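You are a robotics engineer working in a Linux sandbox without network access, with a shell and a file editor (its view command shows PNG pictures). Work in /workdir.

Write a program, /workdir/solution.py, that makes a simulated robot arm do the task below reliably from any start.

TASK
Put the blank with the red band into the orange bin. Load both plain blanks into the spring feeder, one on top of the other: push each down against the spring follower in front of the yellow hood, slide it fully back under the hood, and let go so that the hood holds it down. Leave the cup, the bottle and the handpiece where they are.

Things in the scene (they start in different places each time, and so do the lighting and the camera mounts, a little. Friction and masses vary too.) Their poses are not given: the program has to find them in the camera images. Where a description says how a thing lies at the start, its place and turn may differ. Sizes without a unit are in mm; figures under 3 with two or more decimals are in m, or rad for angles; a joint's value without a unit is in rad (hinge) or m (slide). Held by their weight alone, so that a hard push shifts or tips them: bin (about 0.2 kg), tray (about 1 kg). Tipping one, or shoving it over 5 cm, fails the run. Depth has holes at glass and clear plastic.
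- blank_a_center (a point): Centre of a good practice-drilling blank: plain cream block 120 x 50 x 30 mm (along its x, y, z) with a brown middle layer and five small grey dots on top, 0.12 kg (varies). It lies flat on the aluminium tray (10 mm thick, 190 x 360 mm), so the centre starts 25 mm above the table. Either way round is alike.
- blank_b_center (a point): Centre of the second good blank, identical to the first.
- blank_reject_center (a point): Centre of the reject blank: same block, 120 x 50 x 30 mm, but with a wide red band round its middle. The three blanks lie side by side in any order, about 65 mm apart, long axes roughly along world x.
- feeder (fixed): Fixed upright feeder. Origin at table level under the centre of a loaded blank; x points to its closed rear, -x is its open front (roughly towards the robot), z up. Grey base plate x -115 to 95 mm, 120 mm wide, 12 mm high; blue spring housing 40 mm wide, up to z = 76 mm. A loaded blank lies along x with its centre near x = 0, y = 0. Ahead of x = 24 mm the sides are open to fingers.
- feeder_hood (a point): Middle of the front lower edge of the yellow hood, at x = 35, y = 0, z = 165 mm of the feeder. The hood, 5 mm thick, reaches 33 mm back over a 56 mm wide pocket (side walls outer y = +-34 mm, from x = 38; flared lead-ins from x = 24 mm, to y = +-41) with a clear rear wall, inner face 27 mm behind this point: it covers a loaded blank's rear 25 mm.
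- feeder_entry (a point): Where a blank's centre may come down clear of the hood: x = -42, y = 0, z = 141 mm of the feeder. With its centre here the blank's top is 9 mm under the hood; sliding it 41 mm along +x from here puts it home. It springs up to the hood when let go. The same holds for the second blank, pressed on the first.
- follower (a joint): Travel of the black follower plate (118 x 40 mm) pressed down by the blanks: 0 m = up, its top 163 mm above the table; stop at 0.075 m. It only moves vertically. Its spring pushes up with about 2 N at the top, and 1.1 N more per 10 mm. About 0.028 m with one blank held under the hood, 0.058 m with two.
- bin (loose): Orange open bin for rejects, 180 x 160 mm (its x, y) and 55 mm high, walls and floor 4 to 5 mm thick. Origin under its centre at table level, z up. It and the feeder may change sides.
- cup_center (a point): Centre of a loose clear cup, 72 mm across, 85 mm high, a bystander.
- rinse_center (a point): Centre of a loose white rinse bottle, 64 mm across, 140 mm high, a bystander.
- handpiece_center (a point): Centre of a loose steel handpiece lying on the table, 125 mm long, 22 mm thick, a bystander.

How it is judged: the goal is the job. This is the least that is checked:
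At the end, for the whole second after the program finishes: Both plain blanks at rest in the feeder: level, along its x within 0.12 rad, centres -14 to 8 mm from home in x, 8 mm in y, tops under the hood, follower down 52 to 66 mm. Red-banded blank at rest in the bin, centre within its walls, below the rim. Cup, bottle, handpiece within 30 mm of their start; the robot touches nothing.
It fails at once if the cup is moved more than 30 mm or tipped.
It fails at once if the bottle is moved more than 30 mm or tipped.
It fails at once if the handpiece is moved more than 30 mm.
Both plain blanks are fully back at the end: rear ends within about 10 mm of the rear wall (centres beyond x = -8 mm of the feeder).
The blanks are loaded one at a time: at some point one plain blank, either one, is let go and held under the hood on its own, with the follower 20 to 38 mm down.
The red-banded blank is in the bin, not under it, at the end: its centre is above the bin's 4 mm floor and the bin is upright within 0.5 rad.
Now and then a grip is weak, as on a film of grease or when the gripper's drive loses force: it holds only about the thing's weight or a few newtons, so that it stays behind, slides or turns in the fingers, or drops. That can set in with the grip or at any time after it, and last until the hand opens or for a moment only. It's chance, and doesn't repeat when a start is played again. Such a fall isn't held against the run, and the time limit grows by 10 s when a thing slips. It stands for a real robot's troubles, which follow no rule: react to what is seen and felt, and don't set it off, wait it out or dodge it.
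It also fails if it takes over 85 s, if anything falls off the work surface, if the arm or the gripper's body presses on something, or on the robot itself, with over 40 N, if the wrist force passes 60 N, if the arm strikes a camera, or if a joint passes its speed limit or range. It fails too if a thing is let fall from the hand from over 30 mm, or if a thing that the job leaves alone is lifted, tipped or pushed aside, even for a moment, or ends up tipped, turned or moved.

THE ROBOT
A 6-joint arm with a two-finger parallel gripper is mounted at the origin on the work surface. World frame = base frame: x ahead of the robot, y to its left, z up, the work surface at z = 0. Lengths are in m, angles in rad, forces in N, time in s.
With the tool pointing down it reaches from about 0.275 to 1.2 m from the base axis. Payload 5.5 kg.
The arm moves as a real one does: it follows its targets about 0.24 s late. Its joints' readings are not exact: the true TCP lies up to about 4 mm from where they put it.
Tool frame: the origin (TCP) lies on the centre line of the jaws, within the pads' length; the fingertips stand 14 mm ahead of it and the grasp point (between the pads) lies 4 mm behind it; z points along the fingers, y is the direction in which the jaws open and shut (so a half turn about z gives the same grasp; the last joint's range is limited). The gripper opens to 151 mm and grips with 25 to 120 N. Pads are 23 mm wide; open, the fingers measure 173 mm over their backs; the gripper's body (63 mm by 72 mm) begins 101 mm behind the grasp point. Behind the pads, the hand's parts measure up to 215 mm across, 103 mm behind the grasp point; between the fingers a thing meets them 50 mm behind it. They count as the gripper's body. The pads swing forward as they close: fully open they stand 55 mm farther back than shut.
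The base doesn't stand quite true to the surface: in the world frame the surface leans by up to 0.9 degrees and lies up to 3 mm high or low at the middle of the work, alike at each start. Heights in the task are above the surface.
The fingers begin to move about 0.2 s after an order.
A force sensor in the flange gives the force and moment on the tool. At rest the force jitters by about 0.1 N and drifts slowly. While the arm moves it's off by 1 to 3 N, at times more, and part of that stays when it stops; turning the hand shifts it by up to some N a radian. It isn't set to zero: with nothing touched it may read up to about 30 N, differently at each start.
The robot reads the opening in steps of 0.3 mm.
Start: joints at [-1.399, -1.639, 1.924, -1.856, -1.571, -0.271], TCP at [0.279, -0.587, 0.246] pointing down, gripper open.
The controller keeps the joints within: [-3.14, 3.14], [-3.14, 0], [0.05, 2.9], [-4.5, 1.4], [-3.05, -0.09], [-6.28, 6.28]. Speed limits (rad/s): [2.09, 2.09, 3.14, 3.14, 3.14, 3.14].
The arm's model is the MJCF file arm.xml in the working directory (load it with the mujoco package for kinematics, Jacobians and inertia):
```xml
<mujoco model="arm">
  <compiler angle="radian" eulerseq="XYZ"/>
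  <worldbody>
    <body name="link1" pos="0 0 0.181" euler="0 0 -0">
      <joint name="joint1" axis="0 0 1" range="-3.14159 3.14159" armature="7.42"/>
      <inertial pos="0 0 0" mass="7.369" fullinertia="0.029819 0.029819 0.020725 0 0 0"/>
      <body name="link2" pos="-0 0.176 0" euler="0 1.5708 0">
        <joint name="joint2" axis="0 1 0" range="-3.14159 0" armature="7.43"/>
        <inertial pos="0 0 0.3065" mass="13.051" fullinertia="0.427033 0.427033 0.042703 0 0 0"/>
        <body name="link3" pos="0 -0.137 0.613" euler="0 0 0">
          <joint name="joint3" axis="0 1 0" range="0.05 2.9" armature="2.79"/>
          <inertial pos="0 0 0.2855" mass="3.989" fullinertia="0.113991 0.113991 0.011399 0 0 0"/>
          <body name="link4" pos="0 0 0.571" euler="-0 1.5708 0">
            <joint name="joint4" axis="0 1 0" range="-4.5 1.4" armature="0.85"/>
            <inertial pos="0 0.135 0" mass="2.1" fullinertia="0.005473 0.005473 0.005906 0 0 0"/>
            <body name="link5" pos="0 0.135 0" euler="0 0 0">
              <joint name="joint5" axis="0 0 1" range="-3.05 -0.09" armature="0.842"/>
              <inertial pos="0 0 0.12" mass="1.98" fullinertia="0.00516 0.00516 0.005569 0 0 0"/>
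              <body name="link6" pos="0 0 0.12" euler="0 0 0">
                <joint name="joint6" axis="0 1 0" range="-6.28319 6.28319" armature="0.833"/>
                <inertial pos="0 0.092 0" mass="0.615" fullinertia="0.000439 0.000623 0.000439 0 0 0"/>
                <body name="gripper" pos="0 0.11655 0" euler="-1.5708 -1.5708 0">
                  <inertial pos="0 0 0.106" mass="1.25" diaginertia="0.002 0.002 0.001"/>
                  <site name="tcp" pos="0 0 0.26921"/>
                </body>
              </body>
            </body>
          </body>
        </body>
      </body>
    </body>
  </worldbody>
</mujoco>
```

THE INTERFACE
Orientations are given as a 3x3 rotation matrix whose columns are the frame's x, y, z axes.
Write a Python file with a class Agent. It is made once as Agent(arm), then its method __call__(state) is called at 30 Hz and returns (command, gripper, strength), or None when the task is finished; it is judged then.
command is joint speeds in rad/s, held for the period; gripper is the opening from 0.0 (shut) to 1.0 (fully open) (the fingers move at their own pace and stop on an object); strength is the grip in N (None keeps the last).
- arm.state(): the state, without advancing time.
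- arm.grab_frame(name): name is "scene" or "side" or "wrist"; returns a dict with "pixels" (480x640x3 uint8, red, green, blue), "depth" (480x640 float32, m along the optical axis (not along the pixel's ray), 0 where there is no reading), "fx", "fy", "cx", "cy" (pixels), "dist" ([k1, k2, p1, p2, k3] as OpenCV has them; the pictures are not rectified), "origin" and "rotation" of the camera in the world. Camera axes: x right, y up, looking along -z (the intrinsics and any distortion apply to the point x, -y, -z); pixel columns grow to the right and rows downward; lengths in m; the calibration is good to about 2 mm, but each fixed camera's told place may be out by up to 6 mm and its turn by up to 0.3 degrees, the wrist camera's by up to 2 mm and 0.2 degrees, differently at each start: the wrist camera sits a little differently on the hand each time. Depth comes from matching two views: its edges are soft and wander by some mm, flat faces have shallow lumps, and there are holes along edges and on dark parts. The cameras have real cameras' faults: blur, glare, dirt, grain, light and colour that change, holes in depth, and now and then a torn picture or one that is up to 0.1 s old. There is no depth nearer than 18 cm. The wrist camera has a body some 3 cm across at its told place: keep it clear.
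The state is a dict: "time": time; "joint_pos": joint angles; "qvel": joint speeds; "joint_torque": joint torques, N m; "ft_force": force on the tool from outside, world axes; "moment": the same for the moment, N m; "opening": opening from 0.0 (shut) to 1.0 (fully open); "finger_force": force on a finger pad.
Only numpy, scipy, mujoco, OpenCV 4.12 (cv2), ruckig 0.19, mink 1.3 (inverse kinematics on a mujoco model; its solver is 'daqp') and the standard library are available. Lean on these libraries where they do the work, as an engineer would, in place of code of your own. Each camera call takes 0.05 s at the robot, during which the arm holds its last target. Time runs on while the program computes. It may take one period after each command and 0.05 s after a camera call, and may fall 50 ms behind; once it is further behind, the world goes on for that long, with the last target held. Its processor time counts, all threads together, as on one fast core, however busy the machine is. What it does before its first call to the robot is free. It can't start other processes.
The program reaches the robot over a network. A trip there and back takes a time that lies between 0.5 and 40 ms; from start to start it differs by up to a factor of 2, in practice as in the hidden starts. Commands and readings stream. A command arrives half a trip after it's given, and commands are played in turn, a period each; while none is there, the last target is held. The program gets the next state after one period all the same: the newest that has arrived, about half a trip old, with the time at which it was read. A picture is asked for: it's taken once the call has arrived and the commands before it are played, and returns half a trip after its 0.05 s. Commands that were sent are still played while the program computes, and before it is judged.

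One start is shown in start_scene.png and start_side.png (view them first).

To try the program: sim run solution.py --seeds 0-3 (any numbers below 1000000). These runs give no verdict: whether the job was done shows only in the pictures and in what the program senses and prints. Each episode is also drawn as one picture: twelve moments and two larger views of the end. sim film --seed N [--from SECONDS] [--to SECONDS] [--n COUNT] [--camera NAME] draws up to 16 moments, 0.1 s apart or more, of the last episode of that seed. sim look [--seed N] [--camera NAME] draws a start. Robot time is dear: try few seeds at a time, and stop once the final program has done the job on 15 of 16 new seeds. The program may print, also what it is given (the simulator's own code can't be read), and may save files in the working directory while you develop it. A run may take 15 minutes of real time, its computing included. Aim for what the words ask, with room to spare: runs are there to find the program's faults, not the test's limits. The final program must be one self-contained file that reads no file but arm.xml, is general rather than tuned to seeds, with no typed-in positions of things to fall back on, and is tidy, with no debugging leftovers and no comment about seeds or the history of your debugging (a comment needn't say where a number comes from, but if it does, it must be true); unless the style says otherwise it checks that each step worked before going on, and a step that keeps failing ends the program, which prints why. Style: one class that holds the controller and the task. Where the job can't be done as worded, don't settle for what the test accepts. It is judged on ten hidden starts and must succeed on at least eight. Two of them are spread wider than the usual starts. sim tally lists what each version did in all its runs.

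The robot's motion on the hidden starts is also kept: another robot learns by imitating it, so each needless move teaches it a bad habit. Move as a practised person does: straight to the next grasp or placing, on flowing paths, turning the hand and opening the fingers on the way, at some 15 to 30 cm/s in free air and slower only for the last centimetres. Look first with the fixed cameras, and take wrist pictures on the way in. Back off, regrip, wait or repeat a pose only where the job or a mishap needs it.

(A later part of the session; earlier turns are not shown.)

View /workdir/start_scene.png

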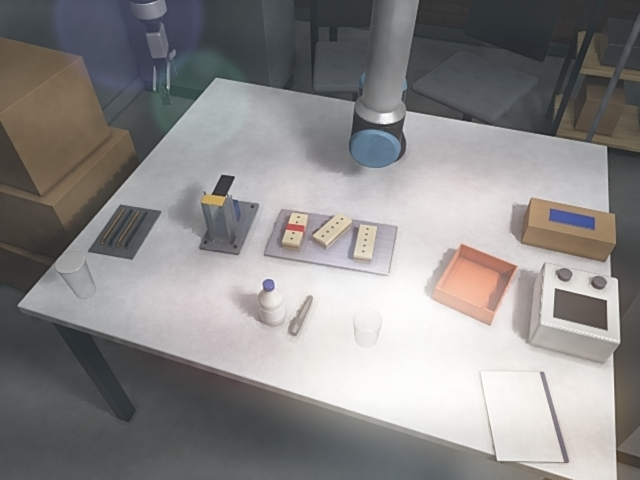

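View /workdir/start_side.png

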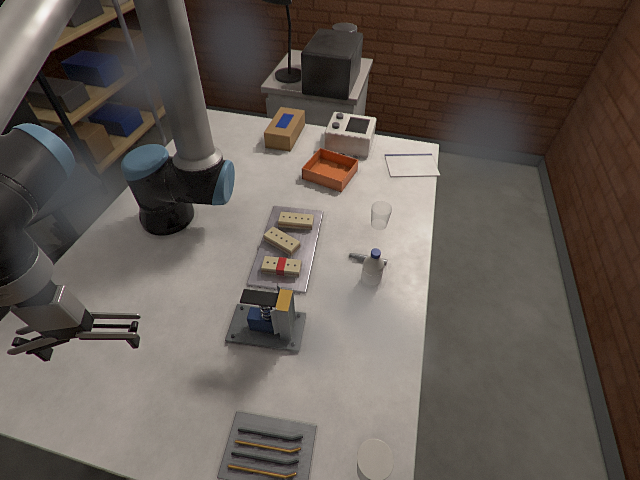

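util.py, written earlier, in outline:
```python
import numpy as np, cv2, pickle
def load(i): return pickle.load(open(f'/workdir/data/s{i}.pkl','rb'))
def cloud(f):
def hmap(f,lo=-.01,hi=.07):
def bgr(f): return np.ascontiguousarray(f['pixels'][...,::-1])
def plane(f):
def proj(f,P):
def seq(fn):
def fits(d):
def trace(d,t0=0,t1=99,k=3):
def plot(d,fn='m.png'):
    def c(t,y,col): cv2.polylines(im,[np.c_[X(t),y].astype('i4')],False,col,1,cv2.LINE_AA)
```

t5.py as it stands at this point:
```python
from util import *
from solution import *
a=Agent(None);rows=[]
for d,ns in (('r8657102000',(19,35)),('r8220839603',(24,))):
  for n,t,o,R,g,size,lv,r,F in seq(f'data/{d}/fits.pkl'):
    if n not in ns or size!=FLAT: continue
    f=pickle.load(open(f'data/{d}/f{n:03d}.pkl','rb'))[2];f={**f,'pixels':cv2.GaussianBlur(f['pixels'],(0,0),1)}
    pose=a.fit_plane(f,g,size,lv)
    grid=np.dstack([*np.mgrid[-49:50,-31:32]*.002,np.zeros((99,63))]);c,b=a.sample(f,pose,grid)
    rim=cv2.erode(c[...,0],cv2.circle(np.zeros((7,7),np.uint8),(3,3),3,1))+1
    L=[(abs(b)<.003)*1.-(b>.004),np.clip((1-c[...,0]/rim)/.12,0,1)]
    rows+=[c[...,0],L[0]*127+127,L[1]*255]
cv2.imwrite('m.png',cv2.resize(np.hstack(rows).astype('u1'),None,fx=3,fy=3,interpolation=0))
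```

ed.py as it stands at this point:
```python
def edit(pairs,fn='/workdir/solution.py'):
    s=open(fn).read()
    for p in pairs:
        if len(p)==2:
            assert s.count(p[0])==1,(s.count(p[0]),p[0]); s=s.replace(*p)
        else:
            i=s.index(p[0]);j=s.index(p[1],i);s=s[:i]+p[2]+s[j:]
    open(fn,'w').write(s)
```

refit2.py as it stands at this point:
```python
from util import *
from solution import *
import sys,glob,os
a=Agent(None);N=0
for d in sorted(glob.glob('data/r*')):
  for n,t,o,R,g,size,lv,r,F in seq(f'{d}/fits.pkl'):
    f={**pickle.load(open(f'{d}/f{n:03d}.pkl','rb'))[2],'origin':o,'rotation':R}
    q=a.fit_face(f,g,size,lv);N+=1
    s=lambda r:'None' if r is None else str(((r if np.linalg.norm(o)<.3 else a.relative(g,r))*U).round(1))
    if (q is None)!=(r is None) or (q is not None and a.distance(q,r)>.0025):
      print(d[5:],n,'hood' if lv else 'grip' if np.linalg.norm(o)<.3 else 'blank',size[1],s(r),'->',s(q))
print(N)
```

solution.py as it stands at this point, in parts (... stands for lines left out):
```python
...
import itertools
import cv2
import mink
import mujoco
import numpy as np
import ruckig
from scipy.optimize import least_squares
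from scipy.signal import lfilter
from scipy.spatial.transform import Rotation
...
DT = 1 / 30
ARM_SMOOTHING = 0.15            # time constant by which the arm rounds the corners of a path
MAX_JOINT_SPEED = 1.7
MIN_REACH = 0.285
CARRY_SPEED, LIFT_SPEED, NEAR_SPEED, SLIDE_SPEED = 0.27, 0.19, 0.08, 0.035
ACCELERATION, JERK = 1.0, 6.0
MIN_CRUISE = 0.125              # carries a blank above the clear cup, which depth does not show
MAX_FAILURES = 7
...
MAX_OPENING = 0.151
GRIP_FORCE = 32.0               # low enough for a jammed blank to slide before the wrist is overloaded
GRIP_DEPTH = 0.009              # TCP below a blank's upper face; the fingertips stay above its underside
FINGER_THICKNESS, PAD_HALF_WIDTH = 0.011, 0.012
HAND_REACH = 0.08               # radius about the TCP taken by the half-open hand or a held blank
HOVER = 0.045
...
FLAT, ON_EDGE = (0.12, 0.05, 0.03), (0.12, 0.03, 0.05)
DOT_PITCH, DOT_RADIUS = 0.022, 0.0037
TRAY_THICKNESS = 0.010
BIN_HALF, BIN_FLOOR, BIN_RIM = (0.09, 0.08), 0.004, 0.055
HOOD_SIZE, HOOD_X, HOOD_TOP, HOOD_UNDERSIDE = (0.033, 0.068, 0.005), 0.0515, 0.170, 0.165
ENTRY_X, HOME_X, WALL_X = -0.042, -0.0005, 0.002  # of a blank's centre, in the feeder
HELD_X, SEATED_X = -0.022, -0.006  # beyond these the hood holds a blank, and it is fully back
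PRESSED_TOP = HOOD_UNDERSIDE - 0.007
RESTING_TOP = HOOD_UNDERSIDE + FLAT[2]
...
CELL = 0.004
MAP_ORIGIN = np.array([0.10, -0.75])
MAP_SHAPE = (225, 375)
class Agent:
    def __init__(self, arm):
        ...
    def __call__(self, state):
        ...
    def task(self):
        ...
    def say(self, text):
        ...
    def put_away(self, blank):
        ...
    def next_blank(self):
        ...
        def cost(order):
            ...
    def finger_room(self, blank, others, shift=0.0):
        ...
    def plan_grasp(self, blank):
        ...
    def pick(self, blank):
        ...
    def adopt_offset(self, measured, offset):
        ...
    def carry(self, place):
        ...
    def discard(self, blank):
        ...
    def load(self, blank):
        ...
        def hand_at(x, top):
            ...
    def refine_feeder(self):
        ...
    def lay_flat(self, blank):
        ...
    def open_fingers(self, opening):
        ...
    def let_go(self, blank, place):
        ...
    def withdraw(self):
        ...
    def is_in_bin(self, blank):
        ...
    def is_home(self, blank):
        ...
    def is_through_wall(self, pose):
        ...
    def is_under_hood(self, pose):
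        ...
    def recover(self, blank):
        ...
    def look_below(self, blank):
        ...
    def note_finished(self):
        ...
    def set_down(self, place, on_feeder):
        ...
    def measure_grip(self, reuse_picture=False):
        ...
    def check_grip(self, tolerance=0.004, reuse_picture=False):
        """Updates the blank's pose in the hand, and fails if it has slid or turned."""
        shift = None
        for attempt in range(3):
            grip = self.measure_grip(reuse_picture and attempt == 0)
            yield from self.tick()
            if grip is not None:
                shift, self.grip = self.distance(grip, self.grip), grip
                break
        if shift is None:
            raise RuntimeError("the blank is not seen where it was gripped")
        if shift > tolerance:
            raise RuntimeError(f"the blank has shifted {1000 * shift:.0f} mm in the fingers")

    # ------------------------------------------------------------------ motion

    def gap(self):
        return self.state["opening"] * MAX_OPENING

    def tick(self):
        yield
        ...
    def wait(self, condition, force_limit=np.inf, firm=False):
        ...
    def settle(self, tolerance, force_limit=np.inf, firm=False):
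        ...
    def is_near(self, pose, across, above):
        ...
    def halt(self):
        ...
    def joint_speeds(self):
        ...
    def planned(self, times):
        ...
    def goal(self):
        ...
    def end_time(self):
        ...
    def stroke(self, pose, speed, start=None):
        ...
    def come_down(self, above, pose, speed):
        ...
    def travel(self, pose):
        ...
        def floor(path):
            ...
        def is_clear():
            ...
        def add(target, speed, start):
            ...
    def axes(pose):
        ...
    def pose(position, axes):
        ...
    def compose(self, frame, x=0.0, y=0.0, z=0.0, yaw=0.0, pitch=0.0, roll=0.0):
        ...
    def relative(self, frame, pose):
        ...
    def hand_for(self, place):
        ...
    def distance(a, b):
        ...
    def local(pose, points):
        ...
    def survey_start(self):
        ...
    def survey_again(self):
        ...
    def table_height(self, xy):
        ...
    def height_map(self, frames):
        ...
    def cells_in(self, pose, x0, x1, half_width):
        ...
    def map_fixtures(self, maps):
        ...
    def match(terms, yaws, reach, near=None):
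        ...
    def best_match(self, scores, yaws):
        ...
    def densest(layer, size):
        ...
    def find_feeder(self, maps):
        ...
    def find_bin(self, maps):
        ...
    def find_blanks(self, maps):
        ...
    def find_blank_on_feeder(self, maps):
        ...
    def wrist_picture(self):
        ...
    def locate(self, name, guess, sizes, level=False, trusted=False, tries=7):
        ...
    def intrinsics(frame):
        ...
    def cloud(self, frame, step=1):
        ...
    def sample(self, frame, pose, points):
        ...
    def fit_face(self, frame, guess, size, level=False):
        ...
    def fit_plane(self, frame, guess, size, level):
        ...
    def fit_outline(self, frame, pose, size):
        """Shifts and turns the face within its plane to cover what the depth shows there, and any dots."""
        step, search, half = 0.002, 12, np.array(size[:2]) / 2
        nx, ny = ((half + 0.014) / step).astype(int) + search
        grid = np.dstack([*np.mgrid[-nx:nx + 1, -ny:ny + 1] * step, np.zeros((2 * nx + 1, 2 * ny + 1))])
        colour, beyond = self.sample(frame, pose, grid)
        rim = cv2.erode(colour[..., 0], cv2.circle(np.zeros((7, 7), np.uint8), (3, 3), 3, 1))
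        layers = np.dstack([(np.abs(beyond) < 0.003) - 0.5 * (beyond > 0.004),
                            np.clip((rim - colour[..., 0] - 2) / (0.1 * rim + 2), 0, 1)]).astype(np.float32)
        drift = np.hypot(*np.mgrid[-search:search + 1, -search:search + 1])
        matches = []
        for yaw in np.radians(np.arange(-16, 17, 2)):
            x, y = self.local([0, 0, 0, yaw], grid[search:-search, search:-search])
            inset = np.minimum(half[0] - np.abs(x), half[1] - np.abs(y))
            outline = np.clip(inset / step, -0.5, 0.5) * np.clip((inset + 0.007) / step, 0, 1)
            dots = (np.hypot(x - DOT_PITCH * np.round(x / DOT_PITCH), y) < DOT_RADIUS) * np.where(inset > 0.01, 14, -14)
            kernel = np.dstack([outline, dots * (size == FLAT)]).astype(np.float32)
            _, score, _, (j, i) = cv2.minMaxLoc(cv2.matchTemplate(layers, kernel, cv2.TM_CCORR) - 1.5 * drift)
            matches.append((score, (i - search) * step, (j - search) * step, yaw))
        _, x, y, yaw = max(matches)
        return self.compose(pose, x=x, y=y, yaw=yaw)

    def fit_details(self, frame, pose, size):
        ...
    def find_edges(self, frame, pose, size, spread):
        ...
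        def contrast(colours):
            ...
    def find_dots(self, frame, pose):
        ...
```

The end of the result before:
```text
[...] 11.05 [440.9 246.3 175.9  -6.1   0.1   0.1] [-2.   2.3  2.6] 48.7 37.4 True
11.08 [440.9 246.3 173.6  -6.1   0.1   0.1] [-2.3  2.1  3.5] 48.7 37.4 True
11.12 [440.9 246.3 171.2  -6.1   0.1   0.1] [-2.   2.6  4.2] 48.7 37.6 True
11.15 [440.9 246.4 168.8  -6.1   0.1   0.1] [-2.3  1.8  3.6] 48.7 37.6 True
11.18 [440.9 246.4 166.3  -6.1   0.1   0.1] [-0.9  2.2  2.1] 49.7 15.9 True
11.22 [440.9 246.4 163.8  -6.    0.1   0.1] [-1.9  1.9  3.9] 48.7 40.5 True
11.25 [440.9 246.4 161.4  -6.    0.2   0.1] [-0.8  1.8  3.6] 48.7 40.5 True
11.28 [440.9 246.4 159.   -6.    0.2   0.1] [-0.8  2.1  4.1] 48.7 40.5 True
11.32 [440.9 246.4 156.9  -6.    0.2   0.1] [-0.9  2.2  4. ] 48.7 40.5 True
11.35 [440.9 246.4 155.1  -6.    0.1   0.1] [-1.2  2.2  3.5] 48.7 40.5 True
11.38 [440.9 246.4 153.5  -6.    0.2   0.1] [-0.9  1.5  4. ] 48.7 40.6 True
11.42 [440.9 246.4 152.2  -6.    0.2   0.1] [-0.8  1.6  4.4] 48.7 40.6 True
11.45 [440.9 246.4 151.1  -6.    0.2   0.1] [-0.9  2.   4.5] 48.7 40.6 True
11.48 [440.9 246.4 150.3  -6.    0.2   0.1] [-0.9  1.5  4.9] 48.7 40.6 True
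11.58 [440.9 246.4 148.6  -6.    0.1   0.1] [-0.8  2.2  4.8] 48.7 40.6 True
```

```bash
cd /workdir; cat > t5.py <<'E'
from util import *
from solution import *
import sys
a=Agent(None);rows=[]
for arg in sys.argv[1:]:
  d,k=arg.split(':')
  for n,t,o,R,g,size,lv,r,F in seq(f'data/{d}/fits.pkl'):
    if n!=int(k): continue
    f0={**pickle.load(open(f'data/{d}/f{n:03d}.pkl','rb'))[2],'origin':o,'rotation':R};f={**f0,'pixels':cv2.GaussianBlur(f0['pixels'],(0,0),1)}
    pose=a.fit_plane(f,g,size,lv)
    im=bgr(f0);L=np.zeros((480,610,3),'u1')
    if pose is not None:
      grid=np.dstack([*np.mgrid[-49:50,-31:32]*.002,np.zeros((99,63))]);c,b=a.sample(f,pose,grid)
      rim=cv2.erode(c[...,0],cv2.circle(np.zeros((7,7),np.uint8),(3,3),3,1))
      L=np.hstack([((abs(b)<.003)*1.-(b>.004))*127+127,np.clip((rim-c[...,0]-2)/(.1*rim+2),0,1)*255])[::-1,::-1]
      L=cv2.cvtColor(cv2.resize(L.astype('u1'),(610,480),interpolation=0),cv2.COLOR_GRAY2BGR)
    for p,col in ((g,(255,0,0)),(None if pose is None else a.fit_outline(f,pose,size),(0,0,255)),(a.fit_face(f0,g,size,lv),(0,255,0))):
      if p is not None: cv2.polylines(im,[proj(f,p[:3]+(np.array([[1,1,0],[1,-1,0],[-1,-1,0],[-1,1,0]])*size/2)@a.axes(p).T).round().astype('i4')],True,col,1)
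    rows.append(np.hstack([im,L]));break
rows+=[rows[0]*0]*(len(rows)%2)
cv2.imwrite('m.png',cv2.resize(np.vstack([np.hstack(rows[i:i+2]) for i in range(0,len(rows),2)]),None,fx=.8,fy=.8,interpolation=cv2.INTER_AREA))
E
python t5.py r8508330041:27 r8220839729:32 r8548793206:19 r8508252726:18 r8220839729:5 r8548793206:13
```

View /workdir/m.png

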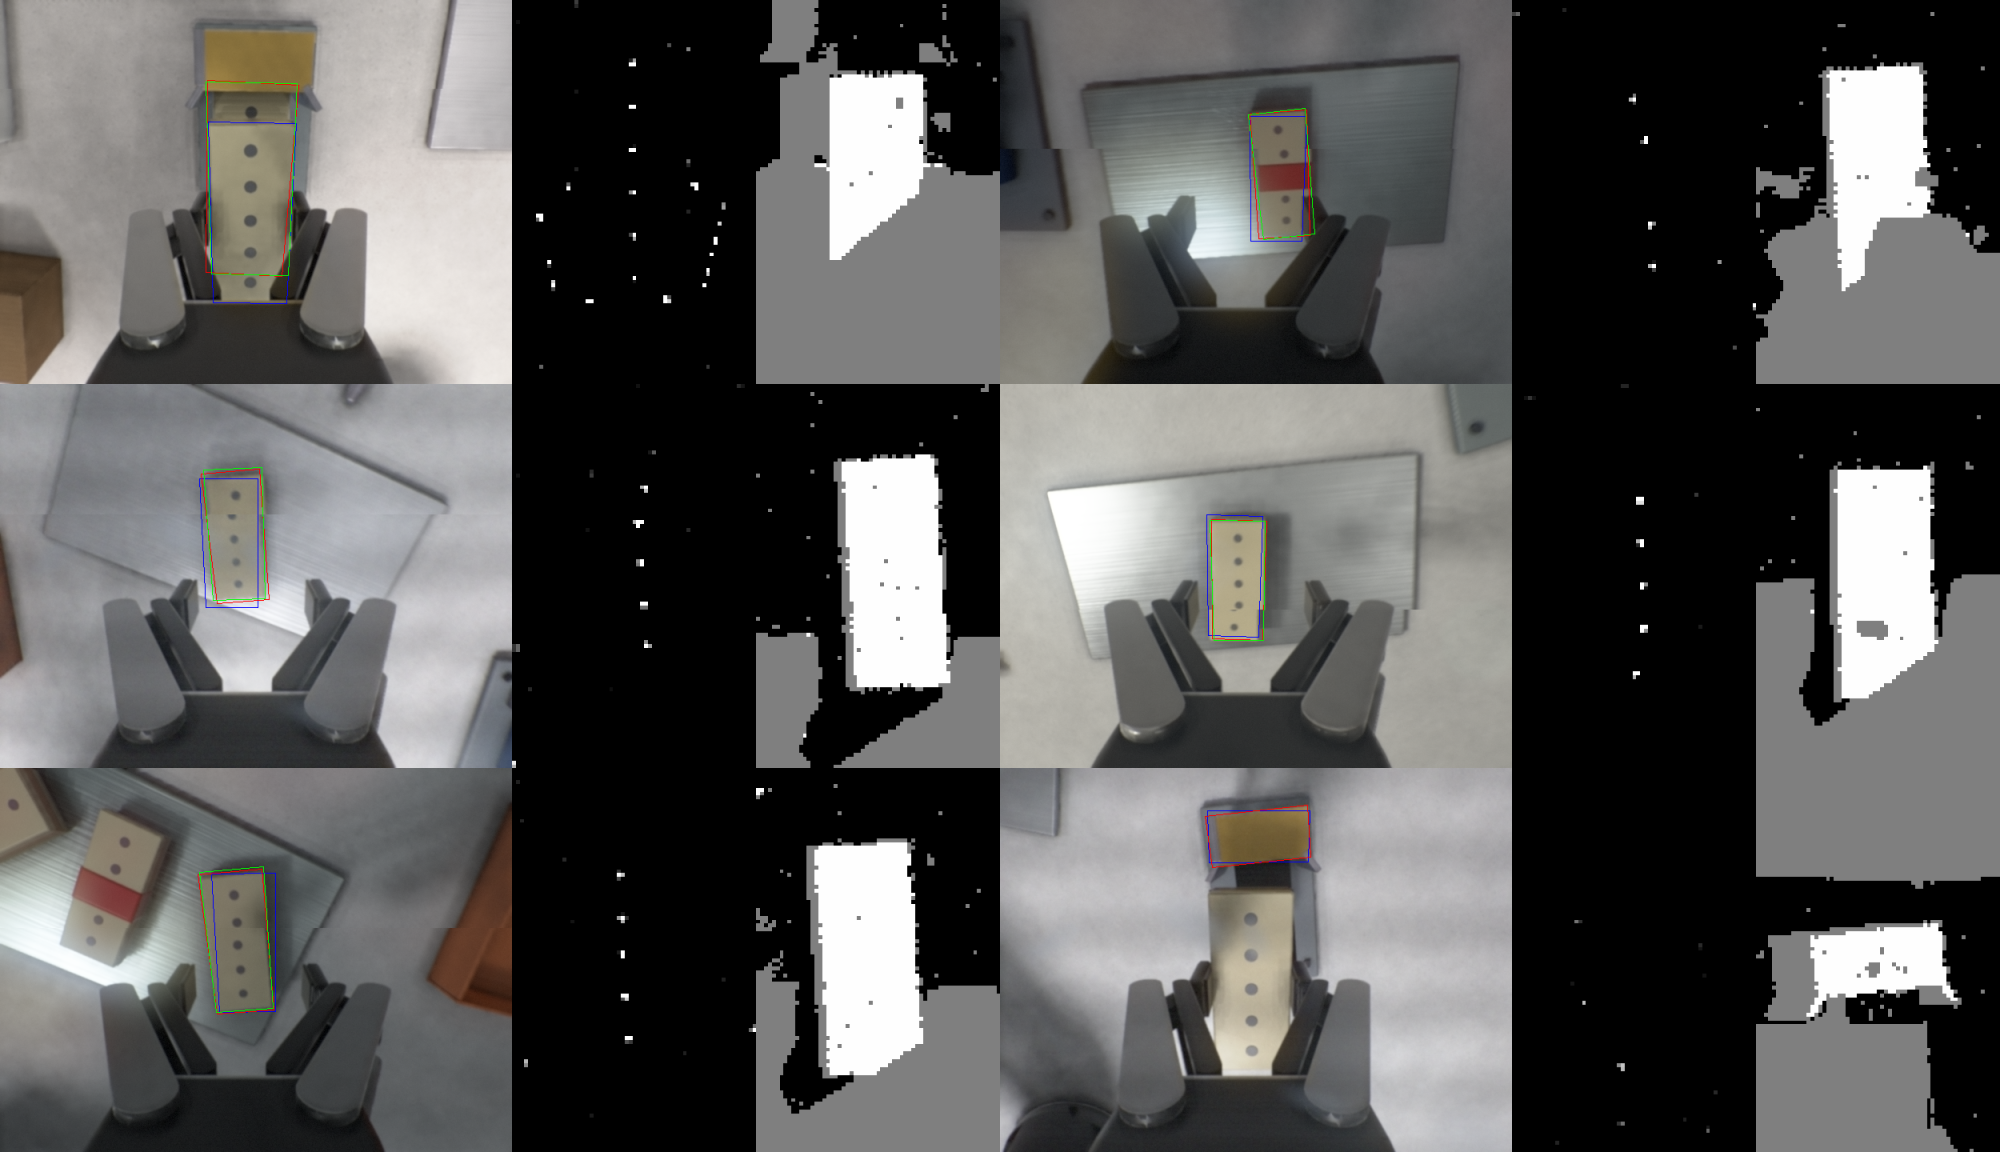

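```bash
cd /workdir; python - <<'E'
from ed import edit
edit([
("        layers = np.dstack(","        drift =",'''        spots = np.clip((rim - colour[..., 0] - 2) / (0.1 * rim + 2), 0, 1) * ~(np.abs(beyond) > 0.004)
        layers = np.dstack([(np.abs(beyond) < 0.003) - 0.5 * (beyond > 0.004), cv2.dilate(spots, None)]).astype(np.float32)
'''),
("y) < DOT_RADIUS) * np.where(inset > 0.01, 14, -14)","y) < 0.0025) * np.where(inset > 0.01, 12, -12)"),
("- 1.5 * drift","- 2.5 * drift"),
('        shift = None\n','    # ------------------------------------------------------------------ motion','''        shifted = []
        for attempt in range(4):
            grip = self.measure_grip(reuse_picture and attempt == 0)
            yield from self.tick()
            if grip is None:
                continue
            shift = self.distance(grip, self.grip)
            if shift < tolerance:
                self.grip = grip
                return
            if shifted:
                self.grip = grip
                raise RuntimeError(f"the blank has shifted {1000 * shift:.0f} mm in the fingers")
            shifted = True
        raise RuntimeError("the blank is not seen where it was gripped")

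'''),
("shifted = []","shifted = False"),
("fails if it has slid or turned.","fails if two pictures show that it has slid or turned."),
])
E
OMP_NUM_THREADS=1 python refit2.py | grep -v 82208; . ./mkinj.sh
mkinj i1.py "['not red and abs(f[1])<.17 and d>.02','red and d>.04']"
mkinj i2.py "['not red and abs(f[1])<.08','s.loaded==1 and not red and abs(f[1])<.01 and f[0]>-.02 and f[2]<.16']"
mkinj i3.py "['not red and d>.10','red and d>.12','s.loaded==1 and not red and abs(f[1])<.03']"
(sim run i1.py --seeds 10 >o1 & sim run i2.py --seeds 11 >o2 & sim run i3.py --seeds 12 >o3; wait); cat o1 o2 o3
```

```text
r8548793206 19 blank 0.05 [ 1.5 -6.9 -0.1  1.6 -0.1 -0.2] -> [ 8.  -5.6 -0.1  0.9 -0.1 -0.2]
r8657102000 18 blank 0.05 None -> [ 0.5  0.1 -0.4 -0.2 -0.4 -0. ]
r8657102000 19 blank 0.05 [20.9  0.2 -0.3 -0.4 -0.5 -0.2] -> [-0.4  0.2 -0.5 -0.2 -0.5 -0.2]
r8657102000 20 blank 0.05 [20.8  0.2 -0.2 -0.7 -0.5 -0.2] -> [-0.2  0.2 -0.4 -0.2 -0.5 -0.2]
r8657102000 34 blank 0.05 [22.5  0.3 -0.2 -0.6 -0.4 -0.3] -> [ 1.   0.3 -0.4 -0.2 -0.4 -0.3]
r8657102000 35 blank 0.05 [20.6  0.3 -0.2 -0.4 -0.5  0. ] -> [-1.1  0.3 -0.4 -0.1 -0.5  0. ]
307
seed 10: stopped at 44.72 s: the force at the wrist passed 60 N (44.72 s, 1.57 s of it while the program computed)
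  peaks (forces smoothed over 0.04 s; joint_speed as a share of its limit): {'wrist_N': 64.95, 'joint_speed': 0.29}
  printed:
    /workdir/data/r8865865320
      6.8 s: INJECT not red and abs(f[1])<.17 and d>.02
      7.4 s: the blank has slipped out of the fingers
     16.2 s: INJECT red and d>.04
     16.8 s: the blank has slipped out of the fingers
     24.8 s: left red at [0.1, 0.3, 33.0, -0.2, -0.2, -0.3]
     28.1 s: the wrist camera does not find the blank
     43.3 s: left plain at [-0.3, -0.1, 165.2, -0.1, -0.2, -0.2]
seed 10 drawn, picture: /workdir/pics/film_27_10.png
1 run
seed 11: ran (36.33 s, 0.58 s of it while the program computed)
  peaks (forces smoothed over 0.04 s; joint_speed as a share of its limit): {'wrist_N': 10.35, 'joint_speed': 0.37}
  printed:
    /workdir/data/r8865721439
      5.1 s: the grip has gone weak
      9.1 s: INJECT not red and abs(f[1])<.08
      9.7 s: the blank has slipped out of the fingers
     16.1 s: left plain at [-0.1, 0.1, 165.0, -0.2, -0.4, -0.3]
     23.7 s: INJECT s.loaded==1 and not red and abs(f[1])<.01 and f[0]>-.02 and f[2]<.16
     23.9 s: the grip has gone weak
     27.0 s: left plain at [0.2, 0.1, 165.0, -0.6, -0.3, -0.2]
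     34.6 s: left red at [0.6, -0.2, 33.9, -0.1, 0.2, -0.4]
     34.6 s: done: the reject is in the bin and both plain blanks are in the feeder
seed 11 drawn, picture: /workdir/pics/film_25_11.png
1 run
seed 12: stopped at 11.25 s: the force at the wrist passed 60 N (11.25 s, 0.92 s of it while the program computed)
  peaks (forces smoothed over 0.04 s; joint_speed as a share of its limit): {'wrist_N': 67.78, 'joint_speed': 0.32}
  printed:
    /workdir/data/r8865743986
      6.2 s: INJECT not red and d>.10
      6.8 s: the blank has slipped out of the fingers
     11.2 s: the hand met 34 N of resistance
seed 12 drawn, picture: /workdir/pics/film_26_12.png
1 run
```

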